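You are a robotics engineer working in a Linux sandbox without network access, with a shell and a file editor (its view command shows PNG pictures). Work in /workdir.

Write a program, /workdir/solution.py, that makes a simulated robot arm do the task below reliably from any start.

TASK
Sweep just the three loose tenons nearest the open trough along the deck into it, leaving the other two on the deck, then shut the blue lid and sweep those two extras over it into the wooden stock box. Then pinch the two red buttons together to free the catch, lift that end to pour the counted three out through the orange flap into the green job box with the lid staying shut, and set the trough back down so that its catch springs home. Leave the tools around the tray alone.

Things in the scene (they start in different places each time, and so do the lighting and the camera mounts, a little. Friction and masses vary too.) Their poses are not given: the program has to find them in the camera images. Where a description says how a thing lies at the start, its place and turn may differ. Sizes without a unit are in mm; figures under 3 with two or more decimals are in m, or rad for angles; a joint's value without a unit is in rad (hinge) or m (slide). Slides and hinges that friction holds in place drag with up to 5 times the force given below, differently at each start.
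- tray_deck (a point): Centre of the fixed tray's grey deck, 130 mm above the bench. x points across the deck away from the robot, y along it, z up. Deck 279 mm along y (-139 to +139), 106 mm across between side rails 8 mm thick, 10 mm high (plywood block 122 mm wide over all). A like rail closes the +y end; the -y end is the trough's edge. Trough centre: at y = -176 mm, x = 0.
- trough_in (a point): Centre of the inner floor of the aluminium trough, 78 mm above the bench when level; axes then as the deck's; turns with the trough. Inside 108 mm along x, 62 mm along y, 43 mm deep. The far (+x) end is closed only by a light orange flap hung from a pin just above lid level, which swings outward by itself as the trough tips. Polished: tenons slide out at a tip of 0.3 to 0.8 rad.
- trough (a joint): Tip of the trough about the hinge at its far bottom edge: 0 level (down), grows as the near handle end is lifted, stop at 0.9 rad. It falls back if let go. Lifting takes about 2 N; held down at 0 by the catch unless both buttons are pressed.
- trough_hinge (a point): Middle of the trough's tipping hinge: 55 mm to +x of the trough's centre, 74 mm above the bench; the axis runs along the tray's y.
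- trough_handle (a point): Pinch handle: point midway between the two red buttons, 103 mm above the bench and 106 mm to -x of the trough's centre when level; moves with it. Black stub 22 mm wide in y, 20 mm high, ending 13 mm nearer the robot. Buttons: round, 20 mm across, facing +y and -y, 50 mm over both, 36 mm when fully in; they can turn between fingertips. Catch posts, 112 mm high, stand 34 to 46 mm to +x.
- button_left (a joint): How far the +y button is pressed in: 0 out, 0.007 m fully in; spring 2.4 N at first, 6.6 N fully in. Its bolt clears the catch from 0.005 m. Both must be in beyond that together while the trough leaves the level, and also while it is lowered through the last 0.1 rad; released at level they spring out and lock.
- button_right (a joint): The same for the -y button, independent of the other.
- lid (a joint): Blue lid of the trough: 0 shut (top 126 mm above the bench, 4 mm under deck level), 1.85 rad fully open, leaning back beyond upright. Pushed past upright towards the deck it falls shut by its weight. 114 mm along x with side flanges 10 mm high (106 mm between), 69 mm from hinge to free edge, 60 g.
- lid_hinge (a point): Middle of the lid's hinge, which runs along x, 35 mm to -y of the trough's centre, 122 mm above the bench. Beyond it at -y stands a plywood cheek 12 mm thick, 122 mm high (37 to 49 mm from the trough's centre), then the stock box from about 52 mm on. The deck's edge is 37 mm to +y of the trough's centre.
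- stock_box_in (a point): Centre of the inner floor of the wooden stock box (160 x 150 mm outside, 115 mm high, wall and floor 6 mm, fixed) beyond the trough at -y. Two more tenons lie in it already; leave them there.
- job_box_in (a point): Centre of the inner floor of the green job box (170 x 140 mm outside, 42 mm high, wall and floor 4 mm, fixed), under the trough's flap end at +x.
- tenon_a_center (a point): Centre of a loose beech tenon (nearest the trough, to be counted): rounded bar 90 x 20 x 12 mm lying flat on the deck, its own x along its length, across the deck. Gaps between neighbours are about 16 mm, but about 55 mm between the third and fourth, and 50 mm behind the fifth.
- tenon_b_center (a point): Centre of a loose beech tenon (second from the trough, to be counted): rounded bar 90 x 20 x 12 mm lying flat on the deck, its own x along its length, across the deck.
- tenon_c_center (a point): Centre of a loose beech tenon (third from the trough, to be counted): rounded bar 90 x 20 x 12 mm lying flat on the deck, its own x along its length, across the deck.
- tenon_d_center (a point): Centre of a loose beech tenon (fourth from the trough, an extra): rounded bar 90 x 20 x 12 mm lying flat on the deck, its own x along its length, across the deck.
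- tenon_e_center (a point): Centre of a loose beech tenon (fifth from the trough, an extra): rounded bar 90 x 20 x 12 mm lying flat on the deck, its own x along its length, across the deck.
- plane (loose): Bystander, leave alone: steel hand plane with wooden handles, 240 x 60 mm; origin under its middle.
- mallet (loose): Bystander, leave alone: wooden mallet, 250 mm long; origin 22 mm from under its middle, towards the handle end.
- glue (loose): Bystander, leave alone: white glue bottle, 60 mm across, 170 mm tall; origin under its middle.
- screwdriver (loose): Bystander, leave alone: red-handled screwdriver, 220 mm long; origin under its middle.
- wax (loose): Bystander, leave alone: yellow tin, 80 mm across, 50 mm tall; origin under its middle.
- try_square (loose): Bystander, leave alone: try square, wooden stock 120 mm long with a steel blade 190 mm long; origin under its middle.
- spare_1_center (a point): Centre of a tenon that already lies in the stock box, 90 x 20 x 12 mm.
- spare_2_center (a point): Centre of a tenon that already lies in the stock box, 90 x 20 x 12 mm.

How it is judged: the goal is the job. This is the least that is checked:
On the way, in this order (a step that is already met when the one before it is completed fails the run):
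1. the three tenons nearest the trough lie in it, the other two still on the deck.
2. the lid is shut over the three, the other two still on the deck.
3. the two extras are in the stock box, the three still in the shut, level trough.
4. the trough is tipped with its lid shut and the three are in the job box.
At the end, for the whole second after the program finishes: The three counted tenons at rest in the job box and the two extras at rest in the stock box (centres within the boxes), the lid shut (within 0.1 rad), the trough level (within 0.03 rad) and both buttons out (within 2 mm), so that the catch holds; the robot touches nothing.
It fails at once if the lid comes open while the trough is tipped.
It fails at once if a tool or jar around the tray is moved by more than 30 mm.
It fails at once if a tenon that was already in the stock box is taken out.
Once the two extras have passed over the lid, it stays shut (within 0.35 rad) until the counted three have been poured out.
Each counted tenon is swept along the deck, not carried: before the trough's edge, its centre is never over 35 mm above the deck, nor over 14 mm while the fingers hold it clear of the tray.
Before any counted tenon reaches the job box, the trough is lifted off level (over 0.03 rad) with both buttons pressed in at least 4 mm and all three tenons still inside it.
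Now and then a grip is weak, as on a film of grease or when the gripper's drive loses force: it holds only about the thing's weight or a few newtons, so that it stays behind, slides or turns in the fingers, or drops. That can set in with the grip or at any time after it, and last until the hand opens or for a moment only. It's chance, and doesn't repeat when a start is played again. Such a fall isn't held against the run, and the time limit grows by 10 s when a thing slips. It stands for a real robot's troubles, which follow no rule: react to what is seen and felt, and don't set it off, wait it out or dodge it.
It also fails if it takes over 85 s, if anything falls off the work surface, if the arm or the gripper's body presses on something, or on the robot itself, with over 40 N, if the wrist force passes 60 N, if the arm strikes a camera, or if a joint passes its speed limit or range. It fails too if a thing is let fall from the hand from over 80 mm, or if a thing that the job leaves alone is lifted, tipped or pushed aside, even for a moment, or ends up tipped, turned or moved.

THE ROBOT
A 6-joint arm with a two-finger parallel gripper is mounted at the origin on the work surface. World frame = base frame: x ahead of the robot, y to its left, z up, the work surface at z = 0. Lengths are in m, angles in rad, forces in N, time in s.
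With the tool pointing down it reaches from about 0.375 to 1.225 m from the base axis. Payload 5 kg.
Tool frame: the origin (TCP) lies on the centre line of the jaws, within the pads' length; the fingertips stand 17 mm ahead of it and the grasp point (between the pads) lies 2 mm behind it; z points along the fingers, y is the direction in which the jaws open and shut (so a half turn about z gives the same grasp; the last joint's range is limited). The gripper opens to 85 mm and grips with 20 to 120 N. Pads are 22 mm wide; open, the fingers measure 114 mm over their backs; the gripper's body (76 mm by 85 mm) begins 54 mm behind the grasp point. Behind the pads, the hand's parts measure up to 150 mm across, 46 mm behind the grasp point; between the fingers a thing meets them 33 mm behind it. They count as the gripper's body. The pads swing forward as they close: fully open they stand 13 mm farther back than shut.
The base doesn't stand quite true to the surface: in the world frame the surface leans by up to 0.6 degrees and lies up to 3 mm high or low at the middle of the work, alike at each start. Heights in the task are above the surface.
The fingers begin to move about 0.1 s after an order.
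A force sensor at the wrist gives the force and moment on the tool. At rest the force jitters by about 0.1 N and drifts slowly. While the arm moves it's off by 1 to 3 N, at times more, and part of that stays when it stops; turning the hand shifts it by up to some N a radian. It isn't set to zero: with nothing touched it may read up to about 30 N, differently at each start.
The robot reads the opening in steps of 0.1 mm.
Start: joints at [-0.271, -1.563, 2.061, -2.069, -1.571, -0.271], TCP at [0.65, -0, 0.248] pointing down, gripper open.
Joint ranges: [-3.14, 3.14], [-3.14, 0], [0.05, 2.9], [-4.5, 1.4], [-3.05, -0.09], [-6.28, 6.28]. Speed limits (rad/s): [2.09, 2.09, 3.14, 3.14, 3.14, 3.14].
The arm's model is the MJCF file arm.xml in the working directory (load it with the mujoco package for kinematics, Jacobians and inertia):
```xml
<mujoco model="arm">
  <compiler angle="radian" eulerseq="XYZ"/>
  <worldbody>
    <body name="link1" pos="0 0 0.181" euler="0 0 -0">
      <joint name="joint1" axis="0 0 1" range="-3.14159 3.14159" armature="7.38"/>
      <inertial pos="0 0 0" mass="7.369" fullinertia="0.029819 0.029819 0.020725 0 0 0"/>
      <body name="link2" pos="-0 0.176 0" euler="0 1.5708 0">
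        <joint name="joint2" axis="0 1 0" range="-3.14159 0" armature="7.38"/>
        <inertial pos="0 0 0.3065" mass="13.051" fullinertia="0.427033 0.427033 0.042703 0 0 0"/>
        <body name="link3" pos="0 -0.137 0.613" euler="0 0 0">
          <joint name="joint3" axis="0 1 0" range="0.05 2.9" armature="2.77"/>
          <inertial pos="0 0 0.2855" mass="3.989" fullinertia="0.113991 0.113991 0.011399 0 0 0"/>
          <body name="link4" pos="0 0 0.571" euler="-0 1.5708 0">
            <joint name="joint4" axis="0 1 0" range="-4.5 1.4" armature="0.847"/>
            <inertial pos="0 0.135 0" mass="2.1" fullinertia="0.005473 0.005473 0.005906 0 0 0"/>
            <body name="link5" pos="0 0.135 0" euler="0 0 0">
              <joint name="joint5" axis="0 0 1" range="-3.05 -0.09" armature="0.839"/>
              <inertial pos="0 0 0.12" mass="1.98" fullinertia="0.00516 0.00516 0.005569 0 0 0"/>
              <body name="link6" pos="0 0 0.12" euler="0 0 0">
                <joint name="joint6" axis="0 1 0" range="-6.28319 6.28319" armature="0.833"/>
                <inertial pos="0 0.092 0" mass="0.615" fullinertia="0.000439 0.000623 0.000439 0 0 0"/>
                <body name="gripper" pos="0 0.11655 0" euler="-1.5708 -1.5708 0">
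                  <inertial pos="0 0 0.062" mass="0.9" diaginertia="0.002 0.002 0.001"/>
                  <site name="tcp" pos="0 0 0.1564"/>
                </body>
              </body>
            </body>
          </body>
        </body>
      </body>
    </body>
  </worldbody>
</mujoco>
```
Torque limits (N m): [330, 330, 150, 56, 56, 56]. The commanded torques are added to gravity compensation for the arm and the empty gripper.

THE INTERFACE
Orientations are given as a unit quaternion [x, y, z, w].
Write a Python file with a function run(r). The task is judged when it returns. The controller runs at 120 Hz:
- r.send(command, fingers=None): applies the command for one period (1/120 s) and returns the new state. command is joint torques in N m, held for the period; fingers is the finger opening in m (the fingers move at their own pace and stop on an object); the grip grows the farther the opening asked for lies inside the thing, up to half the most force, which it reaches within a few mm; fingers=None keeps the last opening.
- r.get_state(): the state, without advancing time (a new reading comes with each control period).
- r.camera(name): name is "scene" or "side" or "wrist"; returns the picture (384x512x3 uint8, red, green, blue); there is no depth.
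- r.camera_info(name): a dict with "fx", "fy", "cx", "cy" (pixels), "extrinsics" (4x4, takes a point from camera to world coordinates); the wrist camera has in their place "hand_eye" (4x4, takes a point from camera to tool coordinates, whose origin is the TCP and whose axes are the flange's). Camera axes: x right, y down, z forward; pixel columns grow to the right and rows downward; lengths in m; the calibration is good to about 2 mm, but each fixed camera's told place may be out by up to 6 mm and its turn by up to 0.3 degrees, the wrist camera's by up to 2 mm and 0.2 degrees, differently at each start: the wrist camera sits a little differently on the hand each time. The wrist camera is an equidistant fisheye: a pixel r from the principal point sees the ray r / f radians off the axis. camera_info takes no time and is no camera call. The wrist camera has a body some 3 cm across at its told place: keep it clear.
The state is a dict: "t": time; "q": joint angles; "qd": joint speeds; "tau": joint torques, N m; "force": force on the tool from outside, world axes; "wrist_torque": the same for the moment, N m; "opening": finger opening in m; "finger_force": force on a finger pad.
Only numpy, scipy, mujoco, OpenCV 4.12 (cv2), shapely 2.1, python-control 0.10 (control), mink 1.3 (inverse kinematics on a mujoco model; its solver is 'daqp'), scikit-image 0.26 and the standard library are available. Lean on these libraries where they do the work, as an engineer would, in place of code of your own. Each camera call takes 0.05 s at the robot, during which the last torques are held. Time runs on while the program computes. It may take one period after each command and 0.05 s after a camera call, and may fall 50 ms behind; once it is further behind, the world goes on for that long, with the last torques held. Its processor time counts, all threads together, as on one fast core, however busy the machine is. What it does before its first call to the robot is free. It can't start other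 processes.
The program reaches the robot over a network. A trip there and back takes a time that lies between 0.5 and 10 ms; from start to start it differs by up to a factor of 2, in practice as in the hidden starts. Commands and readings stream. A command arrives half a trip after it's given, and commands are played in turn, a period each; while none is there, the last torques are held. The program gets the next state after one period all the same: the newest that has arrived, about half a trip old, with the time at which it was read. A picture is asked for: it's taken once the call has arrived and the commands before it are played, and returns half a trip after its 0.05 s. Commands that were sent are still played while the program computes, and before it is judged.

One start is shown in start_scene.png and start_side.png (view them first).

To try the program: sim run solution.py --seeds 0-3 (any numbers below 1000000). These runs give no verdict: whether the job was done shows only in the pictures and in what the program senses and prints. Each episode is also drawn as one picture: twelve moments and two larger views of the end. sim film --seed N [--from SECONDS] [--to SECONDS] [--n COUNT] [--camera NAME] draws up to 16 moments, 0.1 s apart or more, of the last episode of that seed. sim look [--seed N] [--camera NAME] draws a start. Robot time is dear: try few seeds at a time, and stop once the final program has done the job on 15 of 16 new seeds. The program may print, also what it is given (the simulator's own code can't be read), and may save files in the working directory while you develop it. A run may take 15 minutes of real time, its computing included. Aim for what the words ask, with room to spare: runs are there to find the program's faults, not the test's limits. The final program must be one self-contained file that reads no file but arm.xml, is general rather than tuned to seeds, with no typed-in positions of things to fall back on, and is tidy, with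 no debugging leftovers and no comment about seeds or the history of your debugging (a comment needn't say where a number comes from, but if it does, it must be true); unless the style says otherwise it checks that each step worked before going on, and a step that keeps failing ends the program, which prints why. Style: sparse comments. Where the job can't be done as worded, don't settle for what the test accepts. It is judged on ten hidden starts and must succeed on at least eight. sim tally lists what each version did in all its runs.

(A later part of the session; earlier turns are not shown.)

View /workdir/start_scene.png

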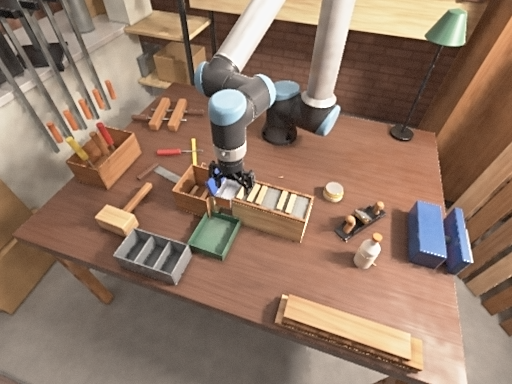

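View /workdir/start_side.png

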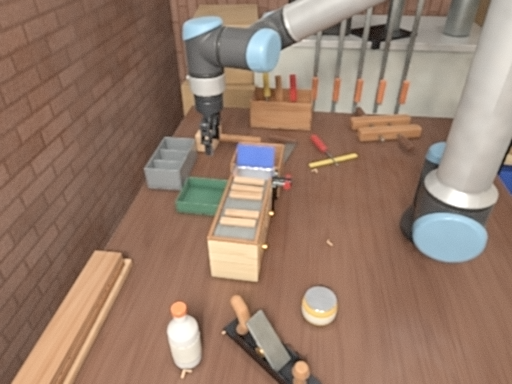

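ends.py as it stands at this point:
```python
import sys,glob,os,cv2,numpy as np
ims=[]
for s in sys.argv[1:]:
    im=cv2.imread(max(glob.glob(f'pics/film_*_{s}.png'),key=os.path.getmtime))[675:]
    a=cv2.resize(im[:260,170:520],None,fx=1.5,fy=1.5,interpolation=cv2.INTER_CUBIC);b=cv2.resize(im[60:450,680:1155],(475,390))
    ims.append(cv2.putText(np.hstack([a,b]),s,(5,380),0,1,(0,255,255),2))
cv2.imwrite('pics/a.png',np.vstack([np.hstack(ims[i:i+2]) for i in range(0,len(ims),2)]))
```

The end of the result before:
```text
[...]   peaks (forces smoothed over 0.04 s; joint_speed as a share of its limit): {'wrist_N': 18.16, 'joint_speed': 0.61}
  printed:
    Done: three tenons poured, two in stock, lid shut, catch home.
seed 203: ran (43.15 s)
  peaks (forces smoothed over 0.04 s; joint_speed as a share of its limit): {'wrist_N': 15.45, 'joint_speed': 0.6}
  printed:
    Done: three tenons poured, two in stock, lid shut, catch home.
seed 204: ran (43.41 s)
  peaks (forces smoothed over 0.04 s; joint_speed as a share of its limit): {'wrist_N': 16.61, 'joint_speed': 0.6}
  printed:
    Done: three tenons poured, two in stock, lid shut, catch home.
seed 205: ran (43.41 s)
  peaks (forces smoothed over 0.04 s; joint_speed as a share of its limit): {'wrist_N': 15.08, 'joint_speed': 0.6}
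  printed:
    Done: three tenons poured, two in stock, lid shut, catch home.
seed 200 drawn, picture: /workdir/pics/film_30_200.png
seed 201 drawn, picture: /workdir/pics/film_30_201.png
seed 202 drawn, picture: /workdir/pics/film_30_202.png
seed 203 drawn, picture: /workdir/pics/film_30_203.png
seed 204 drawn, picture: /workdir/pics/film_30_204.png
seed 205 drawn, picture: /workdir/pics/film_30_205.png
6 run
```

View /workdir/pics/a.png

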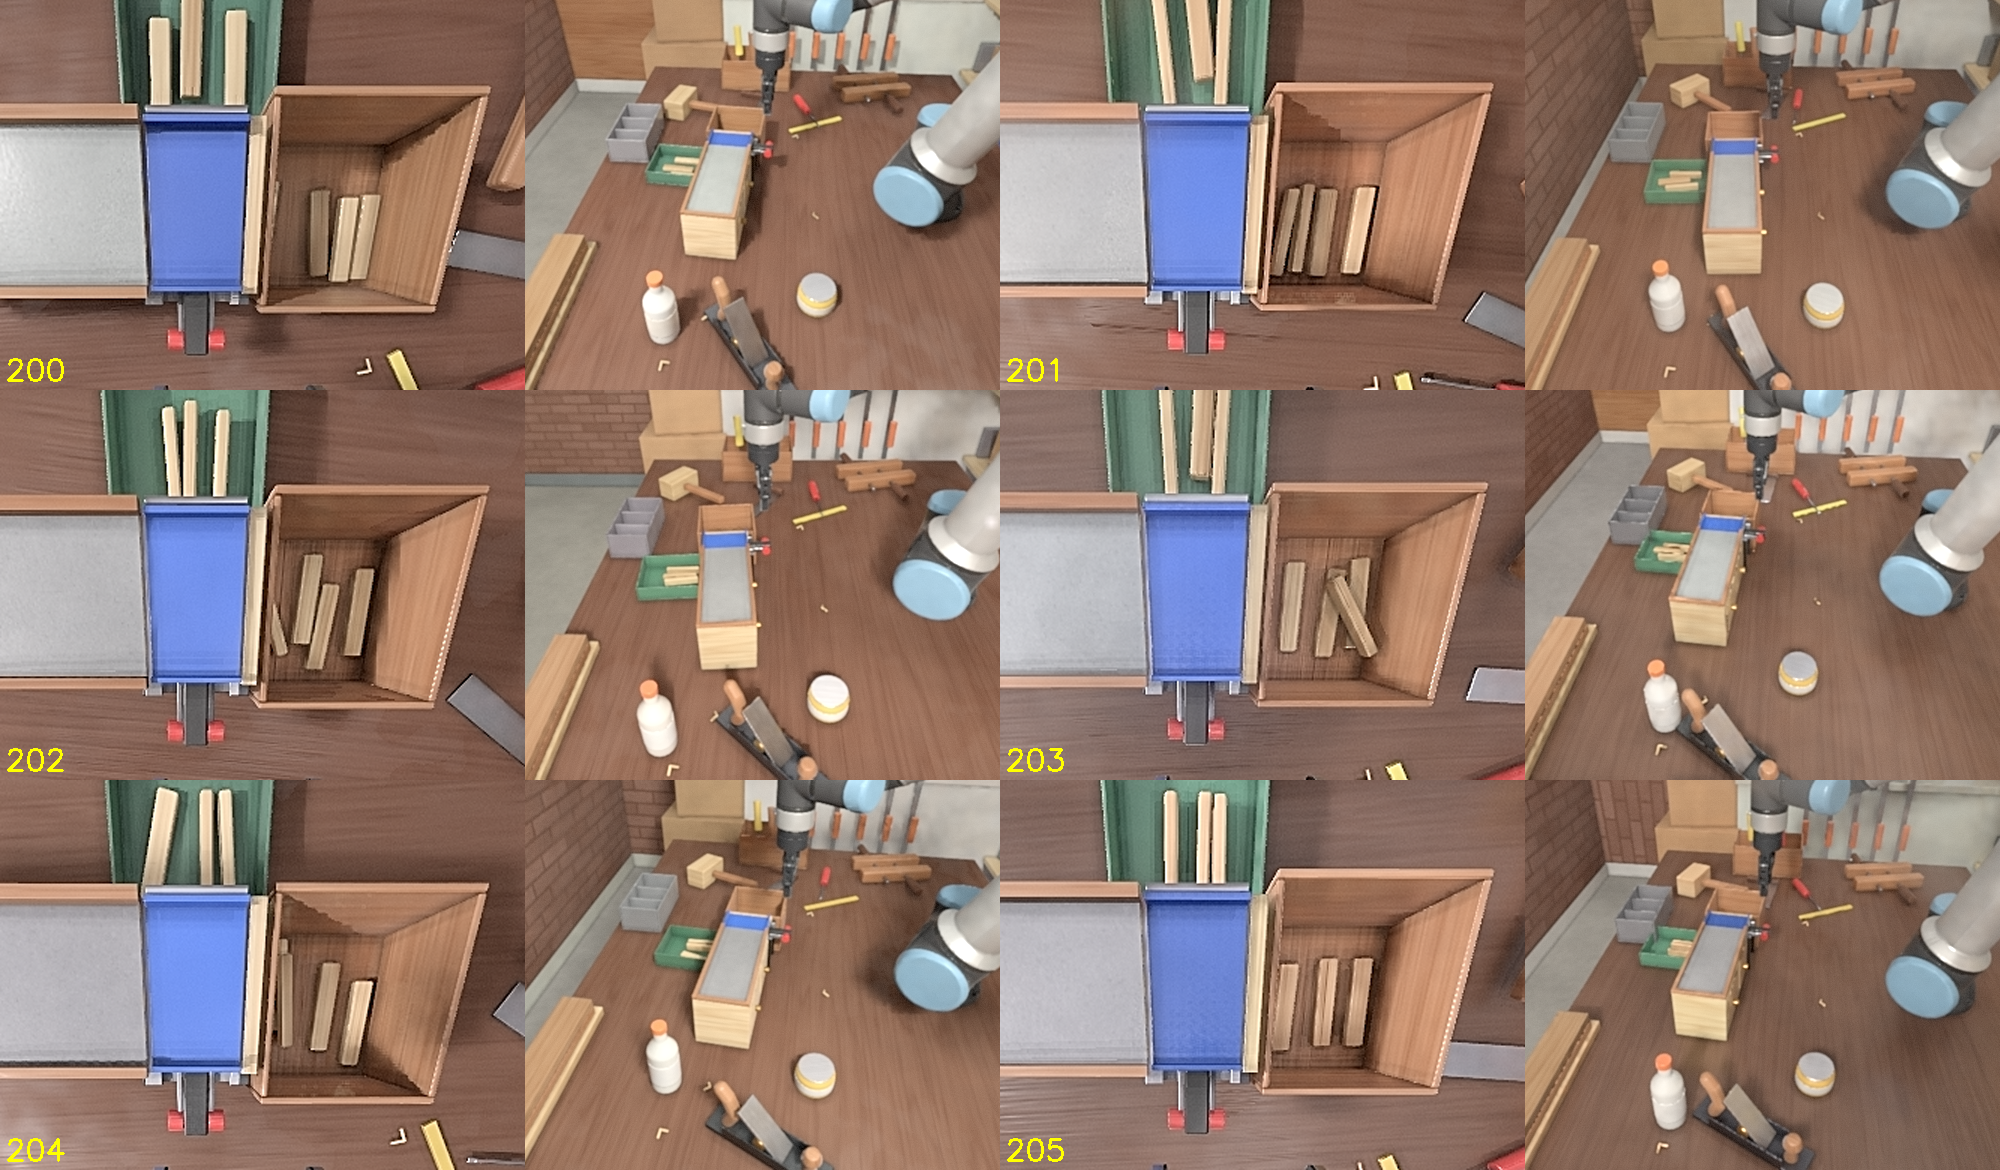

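```bash
cd /workdir; sim run solution.py --seeds 206-210 | grep -v drawn; sim run solution.py --seeds 211-215 | grep -v drawn; python ends.py $(seq 206 215); sim tally
```

View /workdir/pics/a.png

```text
seed 206: ran (43.23 s)
  peaks (forces smoothed over 0.04 s; joint_speed as a share of its limit): {'wrist_N': 14.99, 'joint_speed': 0.6}
  printed:
    Done: three tenons poured, two in stock, lid shut, catch home.
seed 207: ran (43.43 s)
  peaks (forces smoothed over 0.04 s; joint_speed as a share of its limit): {'wrist_N': 18.29, 'joint_speed': 0.61}
  printed:
    Done: three tenons poured, two in stock, lid shut, catch home.
seed 208: ran (63.58 s)
  peaks (forces smoothed over 0.04 s; joint_speed as a share of its limit): {'wrist_N': 17.42, 'joint_speed': 0.6}
  printed:
    A tenon is propped under the flap; drawing it into the box.
    Done: three tenons poured, two in stock, lid shut, catch home.
seed 209: ran (43.38 s)
  peaks (forces smoothed over 0.04 s; joint_speed as a share of its limit): {'wrist_N': 17.62, 'joint_speed': 0.59}
  printed:
    Done: three tenons poured, two in stock, lid shut, catch home.
seed 210: ran (43.44 s)
  peaks (forces smoothed over 0.04 s; joint_speed as a share of its limit): {'wrist_N': 17.53, 'joint_speed': 0.61}
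  printed:
    Done: three tenons poured, two in stock, lid shut, catch home.
5 run
seed 211: ran (43.35 s)
  peaks (forces smoothed over 0.04 s; joint_speed as a share of its limit): {'wrist_N': 16.46, 'joint_speed': 0.61}
  printed:
    Done: three tenons poured, two in stock, lid shut, catch home.
seed 212: ran (43.61 s)
  peaks (forces smoothed over 0.04 s; joint_speed as a share of its limit): {'wrist_N': 16.05, 'joint_speed': 0.62}
  printed:
    Done: three tenons poured, two in stock, lid shut, catch home.
seed 213: ran (43.52 s)
  peaks (forces smoothed over 0.04 s; joint_speed as a share of its limit): {'wrist_N': 16.71, 'joint_speed': 0.6}
  printed:
    Done: three tenons poured, two in stock, lid shut, catch home.
seed 214: ran (63.49 s)
  peaks (forces smoothed over 0.04 s; joint_speed as a share of its limit): {'wrist_N': 18.08, 'joint_speed': 0.62}
  printed:
    A tenon is propped under the flap; drawing it into the box.
    Done: three tenons poured, two in stock, lid shut, catch home.
seed 215: ran (43.26 s)
  peaks (forces smoothed over 0.04 s; joint_speed as a share of its limit): {'wrist_N': 15.35, 'joint_speed': 0.63}
  printed:
    Done: three tenons poured, two in stock, lid shut, catch home.
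5 run
version 1, probe0.py: 8 runs, on seeds 0-7; peak wrist force 0 N, highest fall 0 mm, largest shift of a thing to be left alone 0 mm
version 2, probe1.py: 3 runs, on seeds 0-2; peak wrist force 2 N, highest fall 0 mm, largest shift of a thing to be left alone 0 mm
version 3, dbg.py: 1 runs, on seeds 0; peak wrist force 47 N, highest fall 68 mm, largest shift of a thing to be left alone 0 mm
version 4, dbg.py: 4 runs, on seeds 1-4; peak wrist force 15 N, highest fall 75 mm, largest shift of a thing to be left alone 0 mm
version 5, dbg.py: 1 runs, on seeds 4; peak wrist force 16 N, highest fall 76 mm, largest shift of a thing to be left alone 0 mm
version 6, dbg.py: 1 runs, on seeds 5; peak wrist force 15 N, highest fall 63 mm, largest shift of a thing to be left alone 0 mm
version 7, solution.py: 6 runs, on seeds 100-105; peak wrist force 17 N, highest fall 79 mm, largest shift of a thing to be left alone 0 mm
version 8, solution.py as it stands: 16 runs, on seeds 200-215; peak wrist force 18 N, highest fall 101 mm, largest shift of a thing to be left alone 0 mm
```

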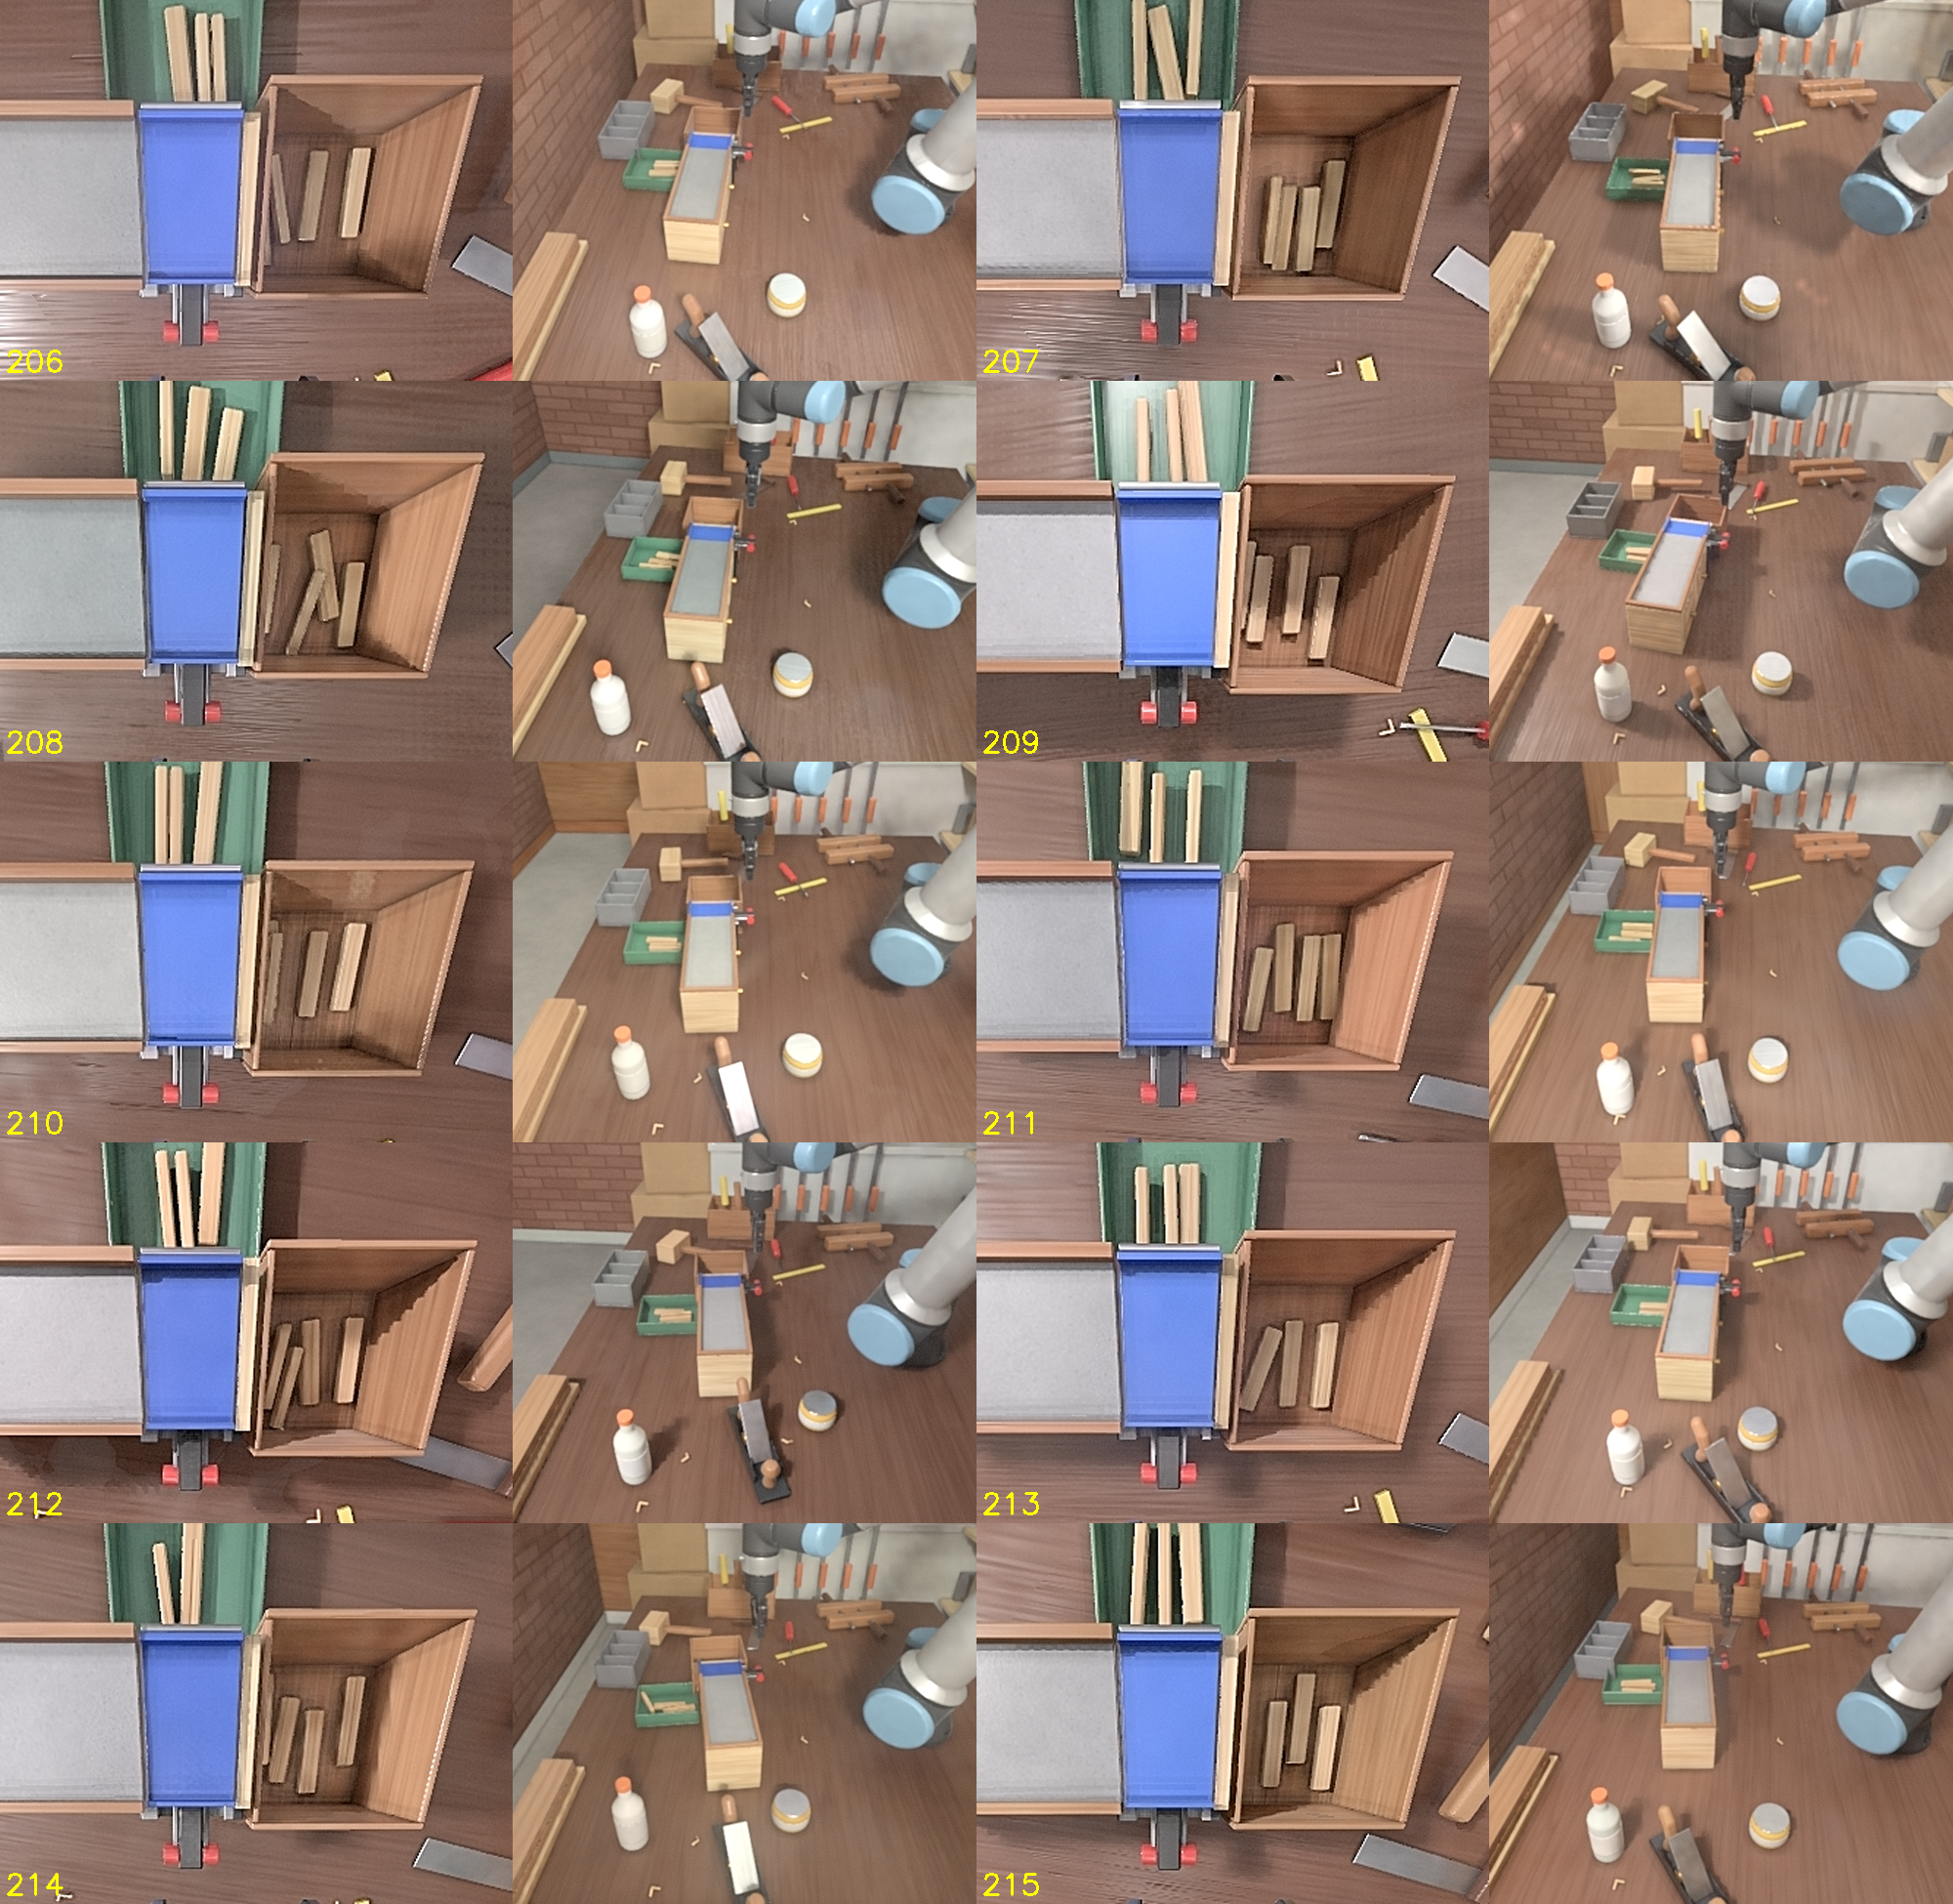

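```bash
cd /workdir; sim tally solution.py; for s in 214 208; do f=$(sim film --seed $s --from 39.3 --to 46.3 --n 16 --camera wrist | cut -d' ' -f2); cp $f pics/d$s.png; done; python -c "
import cv2
for s in (214,208): cv2.imwrite(f'pics/d{s}.png',cv2.resize(cv2.imread(f'pics/d{s}.png'),None,fx=1.65,fy=1.65,interpolation=cv2.INTER_CUBIC))"
```

View /workdir/pics/d214.png

View /workdir/pics/d208.png

```text
version 1, probe0.py: 8 runs, on seeds 0-7; peak wrist force 0 N, highest fall 0 mm, largest shift of a thing to be left alone 0 mm
version 2, probe1.py: 3 runs, on seeds 0-2; peak wrist force 2 N, highest fall 0 mm, largest shift of a thing to be left alone 0 mm
version 3, dbg.py: 1 runs, on seeds 0; peak wrist force 47 N, highest fall 68 mm, largest shift of a thing to be left alone 0 mm
version 4, dbg.py: 4 runs, on seeds 1-4; peak wrist force 15 N, highest fall 75 mm, largest shift of a thing to be left alone 0 mm
version 5, dbg.py: 1 runs, on seeds 4; peak wrist force 16 N, highest fall 76 mm, largest shift of a thing to be left alone 0 mm
version 6, dbg.py: 1 runs, on seeds 5; peak wrist force 15 N, highest fall 63 mm, largest shift of a thing to be left alone 0 mm
version 7, solution.py: 6 runs, on seeds 100-105; peak wrist force 17 N, highest fall 79 mm, largest shift of a thing to be left alone 0 mm
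version 8, solution.py as it stands: 16 runs, on seeds 200-215; peak wrist force 18 N, highest fall 101 mm, largest shift of a thing to be left alone 0 mm
```

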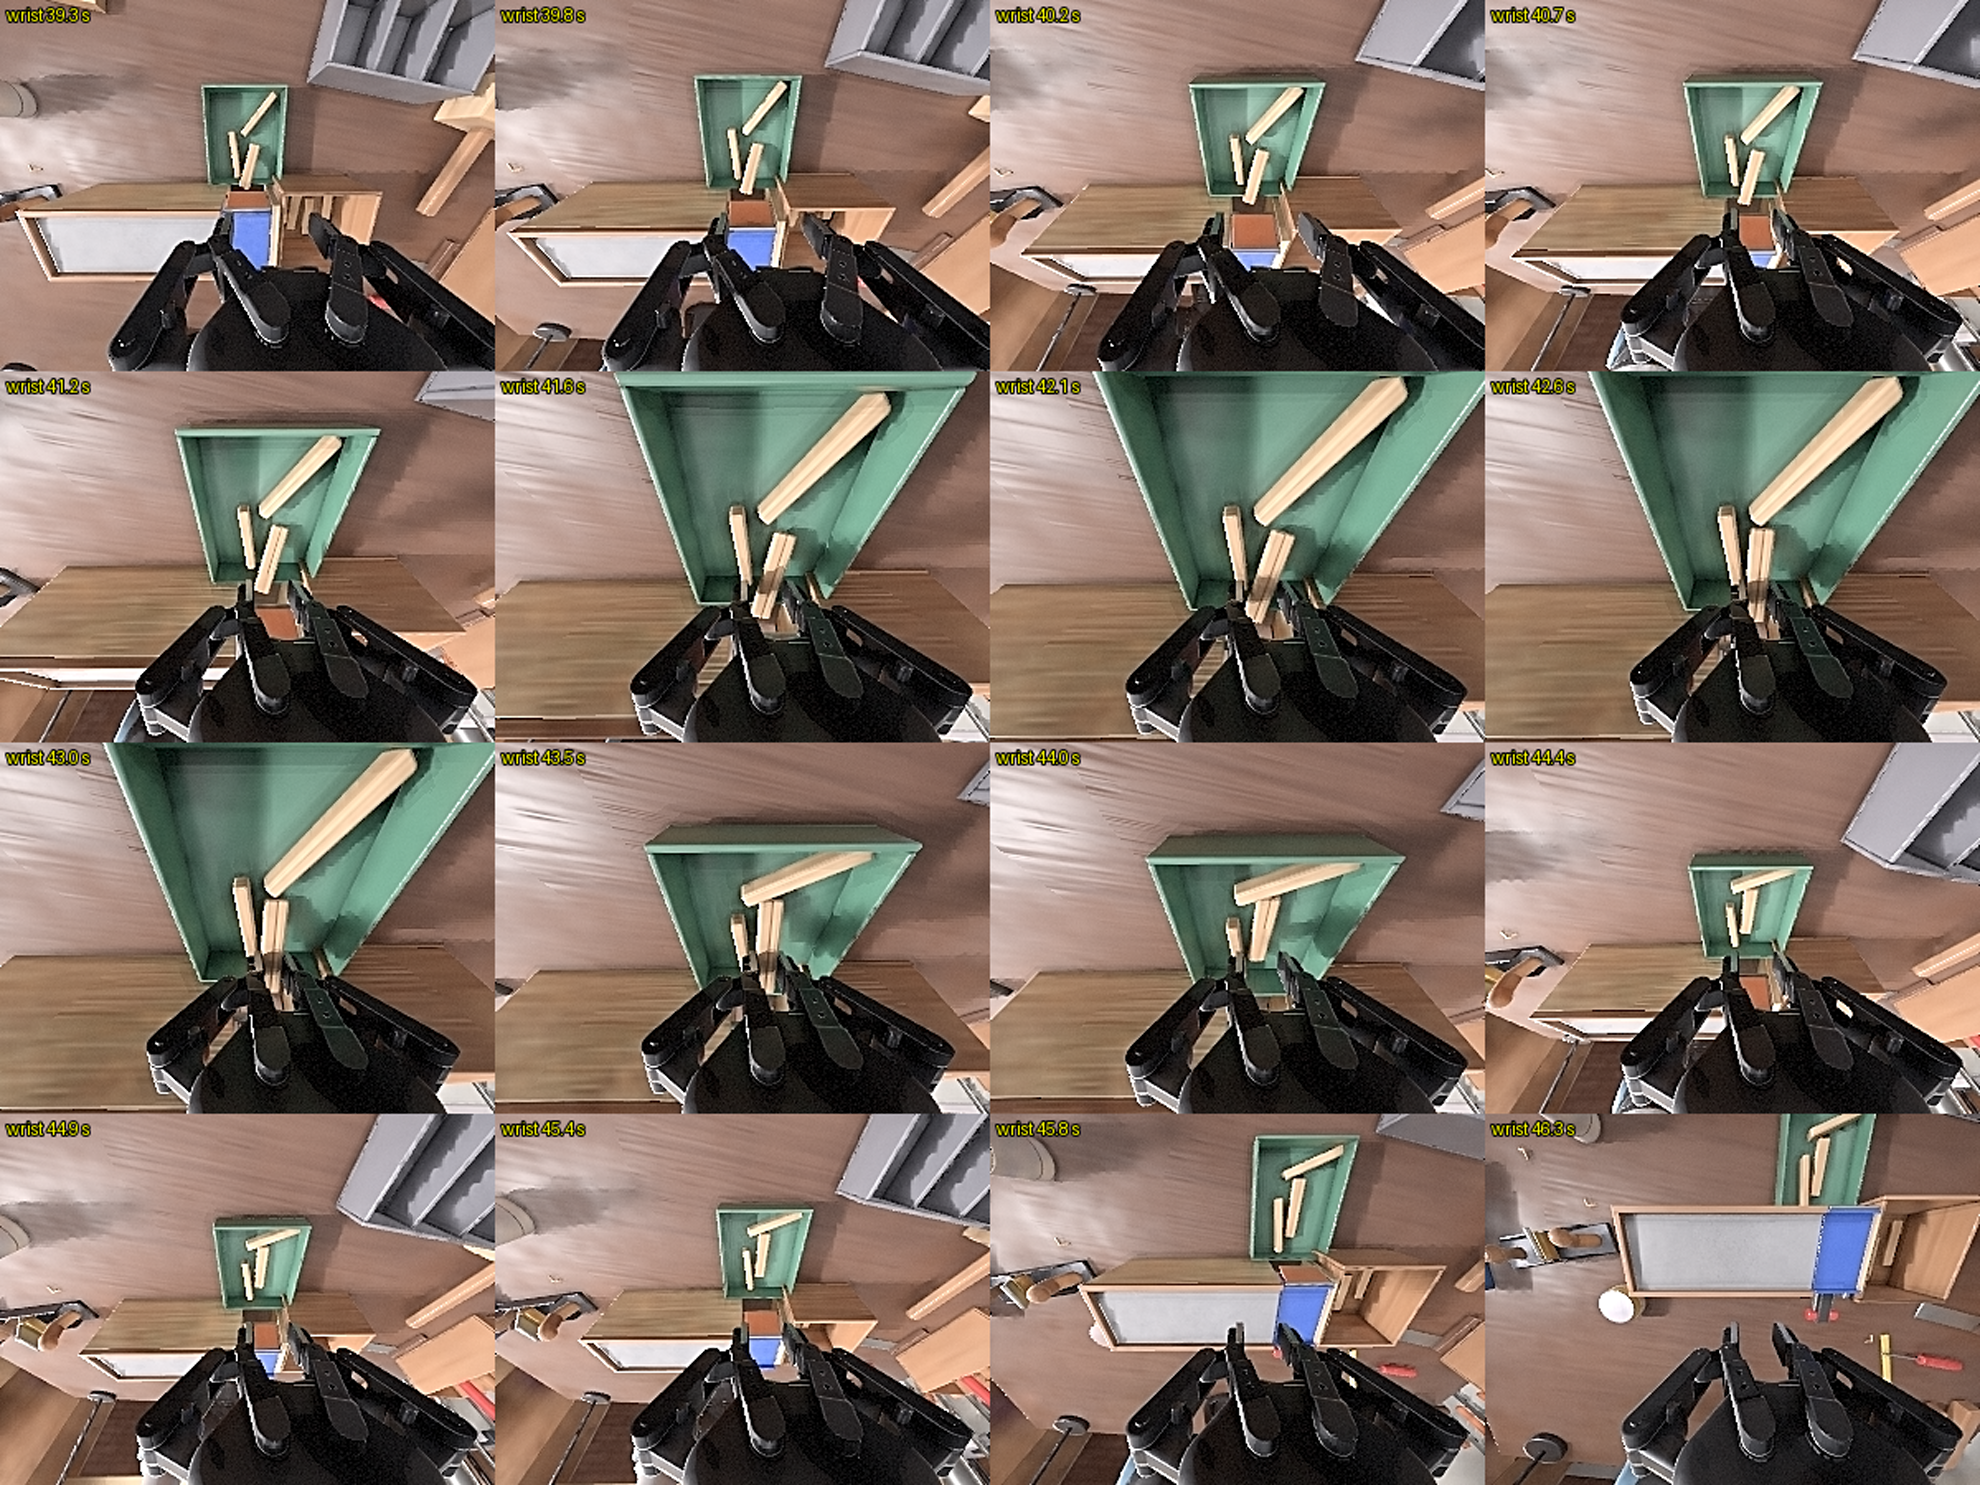

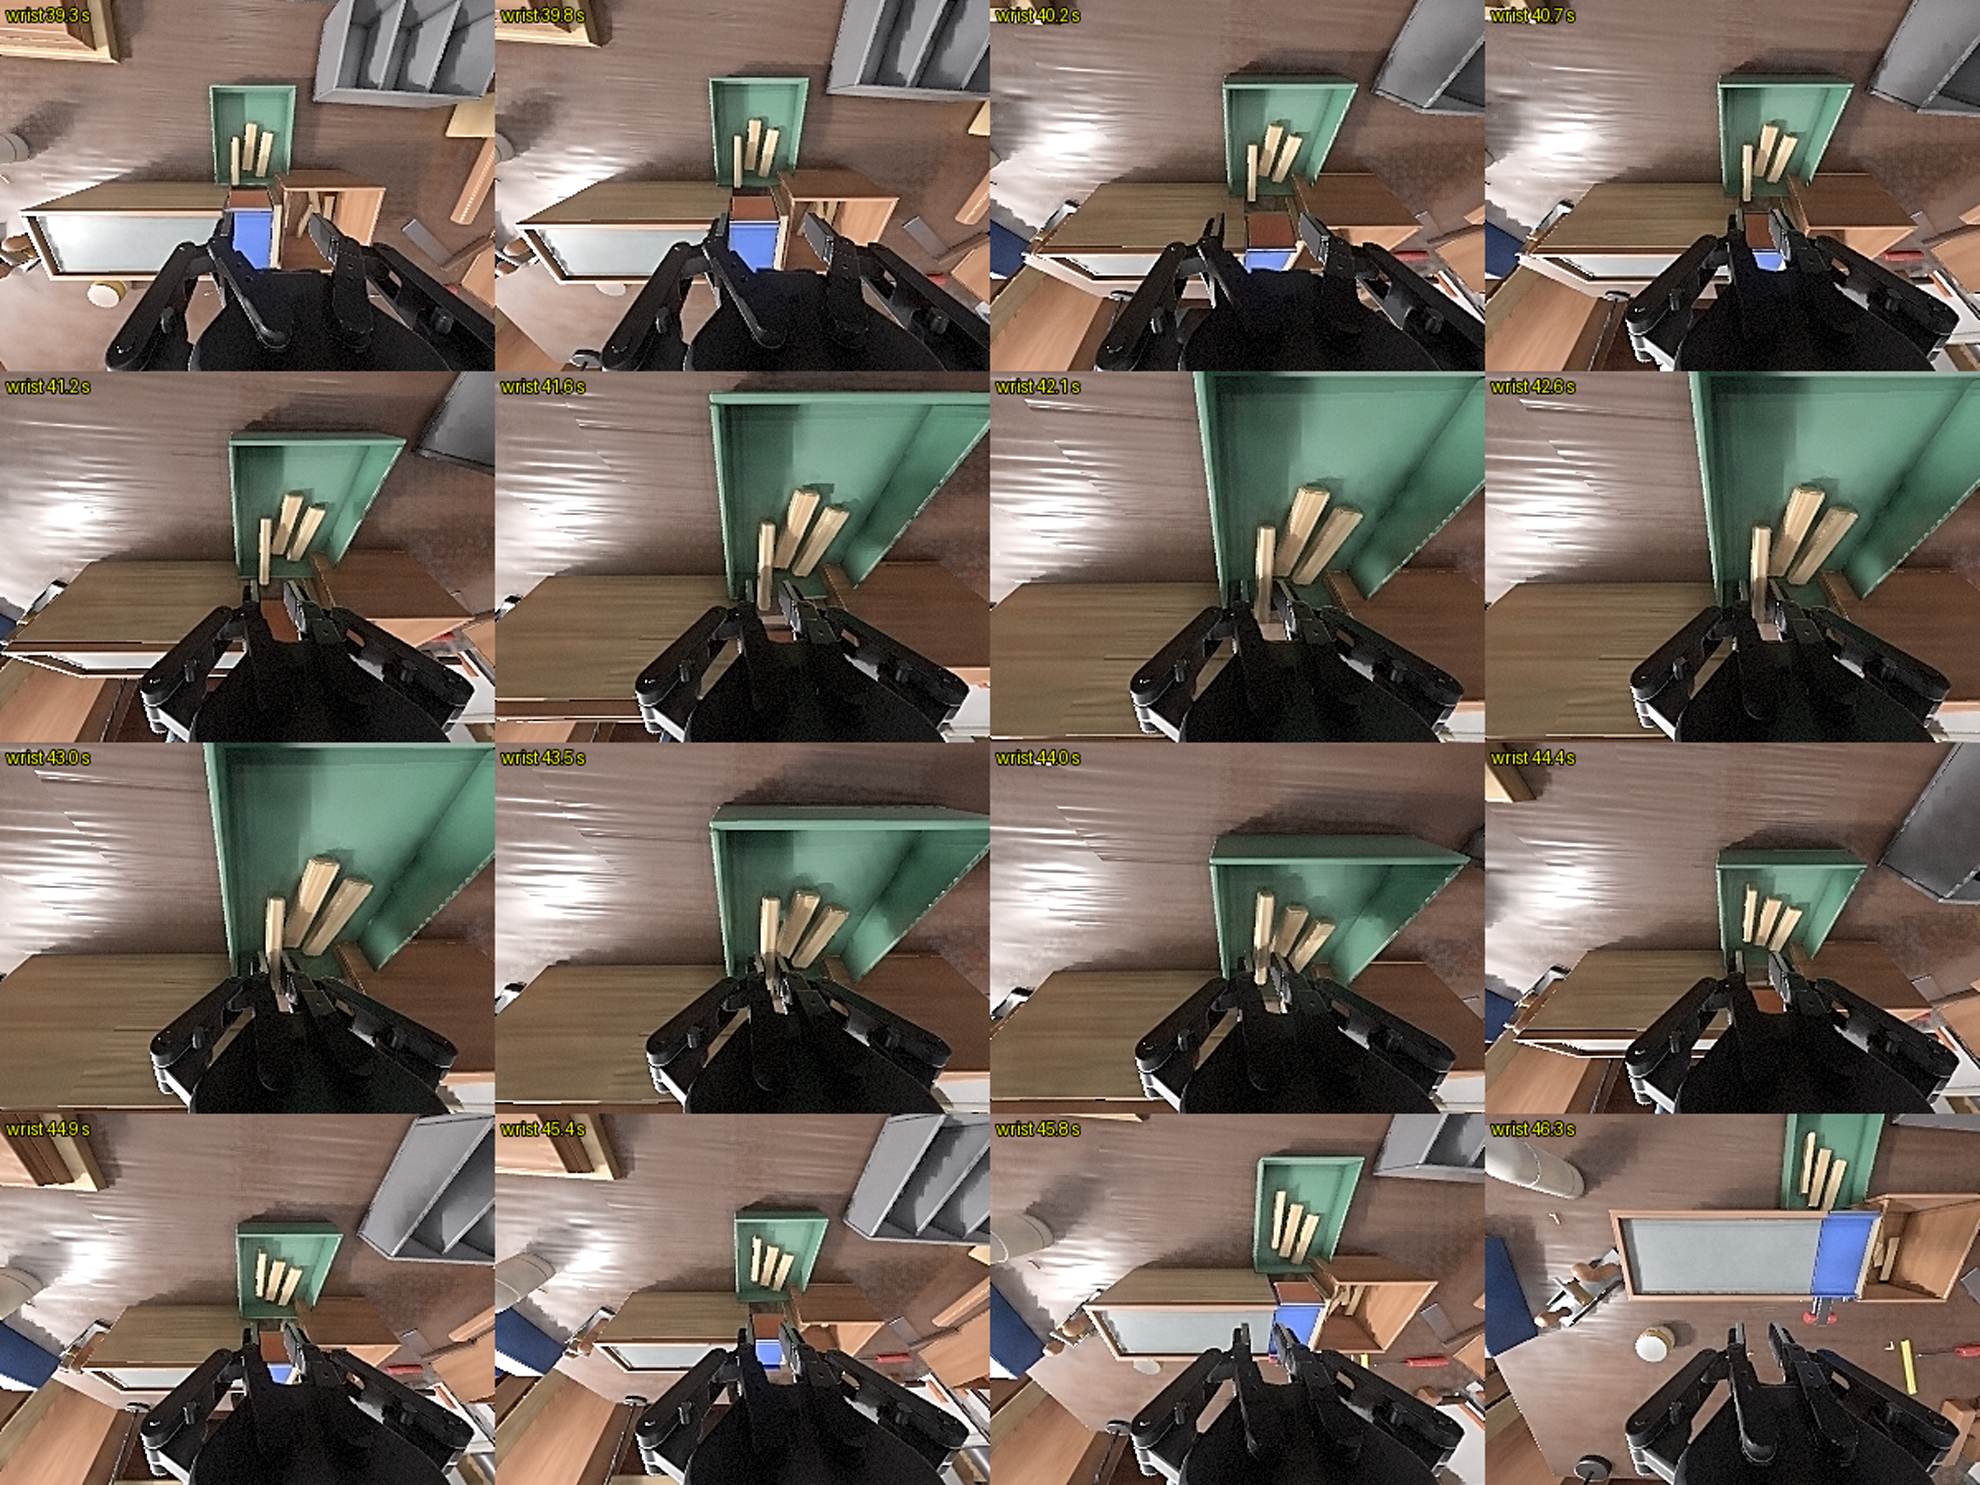

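```bash
cd /workdir; cp solution.py v8.py; sed '/^        job.pour()/d; /^        job.sweep_extras/d' solution.py > cutA.py; sed '/^        job.pour()/d' solution.py > cutB.py; sim run cutA.py --seeds 200 | head -2; sim run cutB.py --seeds 200 | head -2; sim tally | tail -2
```

```text
seed 200: ran (17.33 s)
  peaks (forces smoothed over 0.04 s; joint_speed as a share of its limit): {'wrist_N': 7.12, 'joint_speed': 0.6}
seed 200: ran (28.97 s)
  peaks (forces smoothed over 0.04 s; joint_speed as a share of its limit): {'wrist_N': 7.12, 'joint_speed': 0.6}
version 9, cutA.py: 1 runs, on seeds 200; peak wrist force 7 N, highest fall 24 mm, largest shift of a thing to be left alone 0 mm
version 10, cutB.py: 1 runs, on seeds 200; peak wrist force 7 N, highest fall 82 mm, largest shift of a thing to be left alone 0 mm
```

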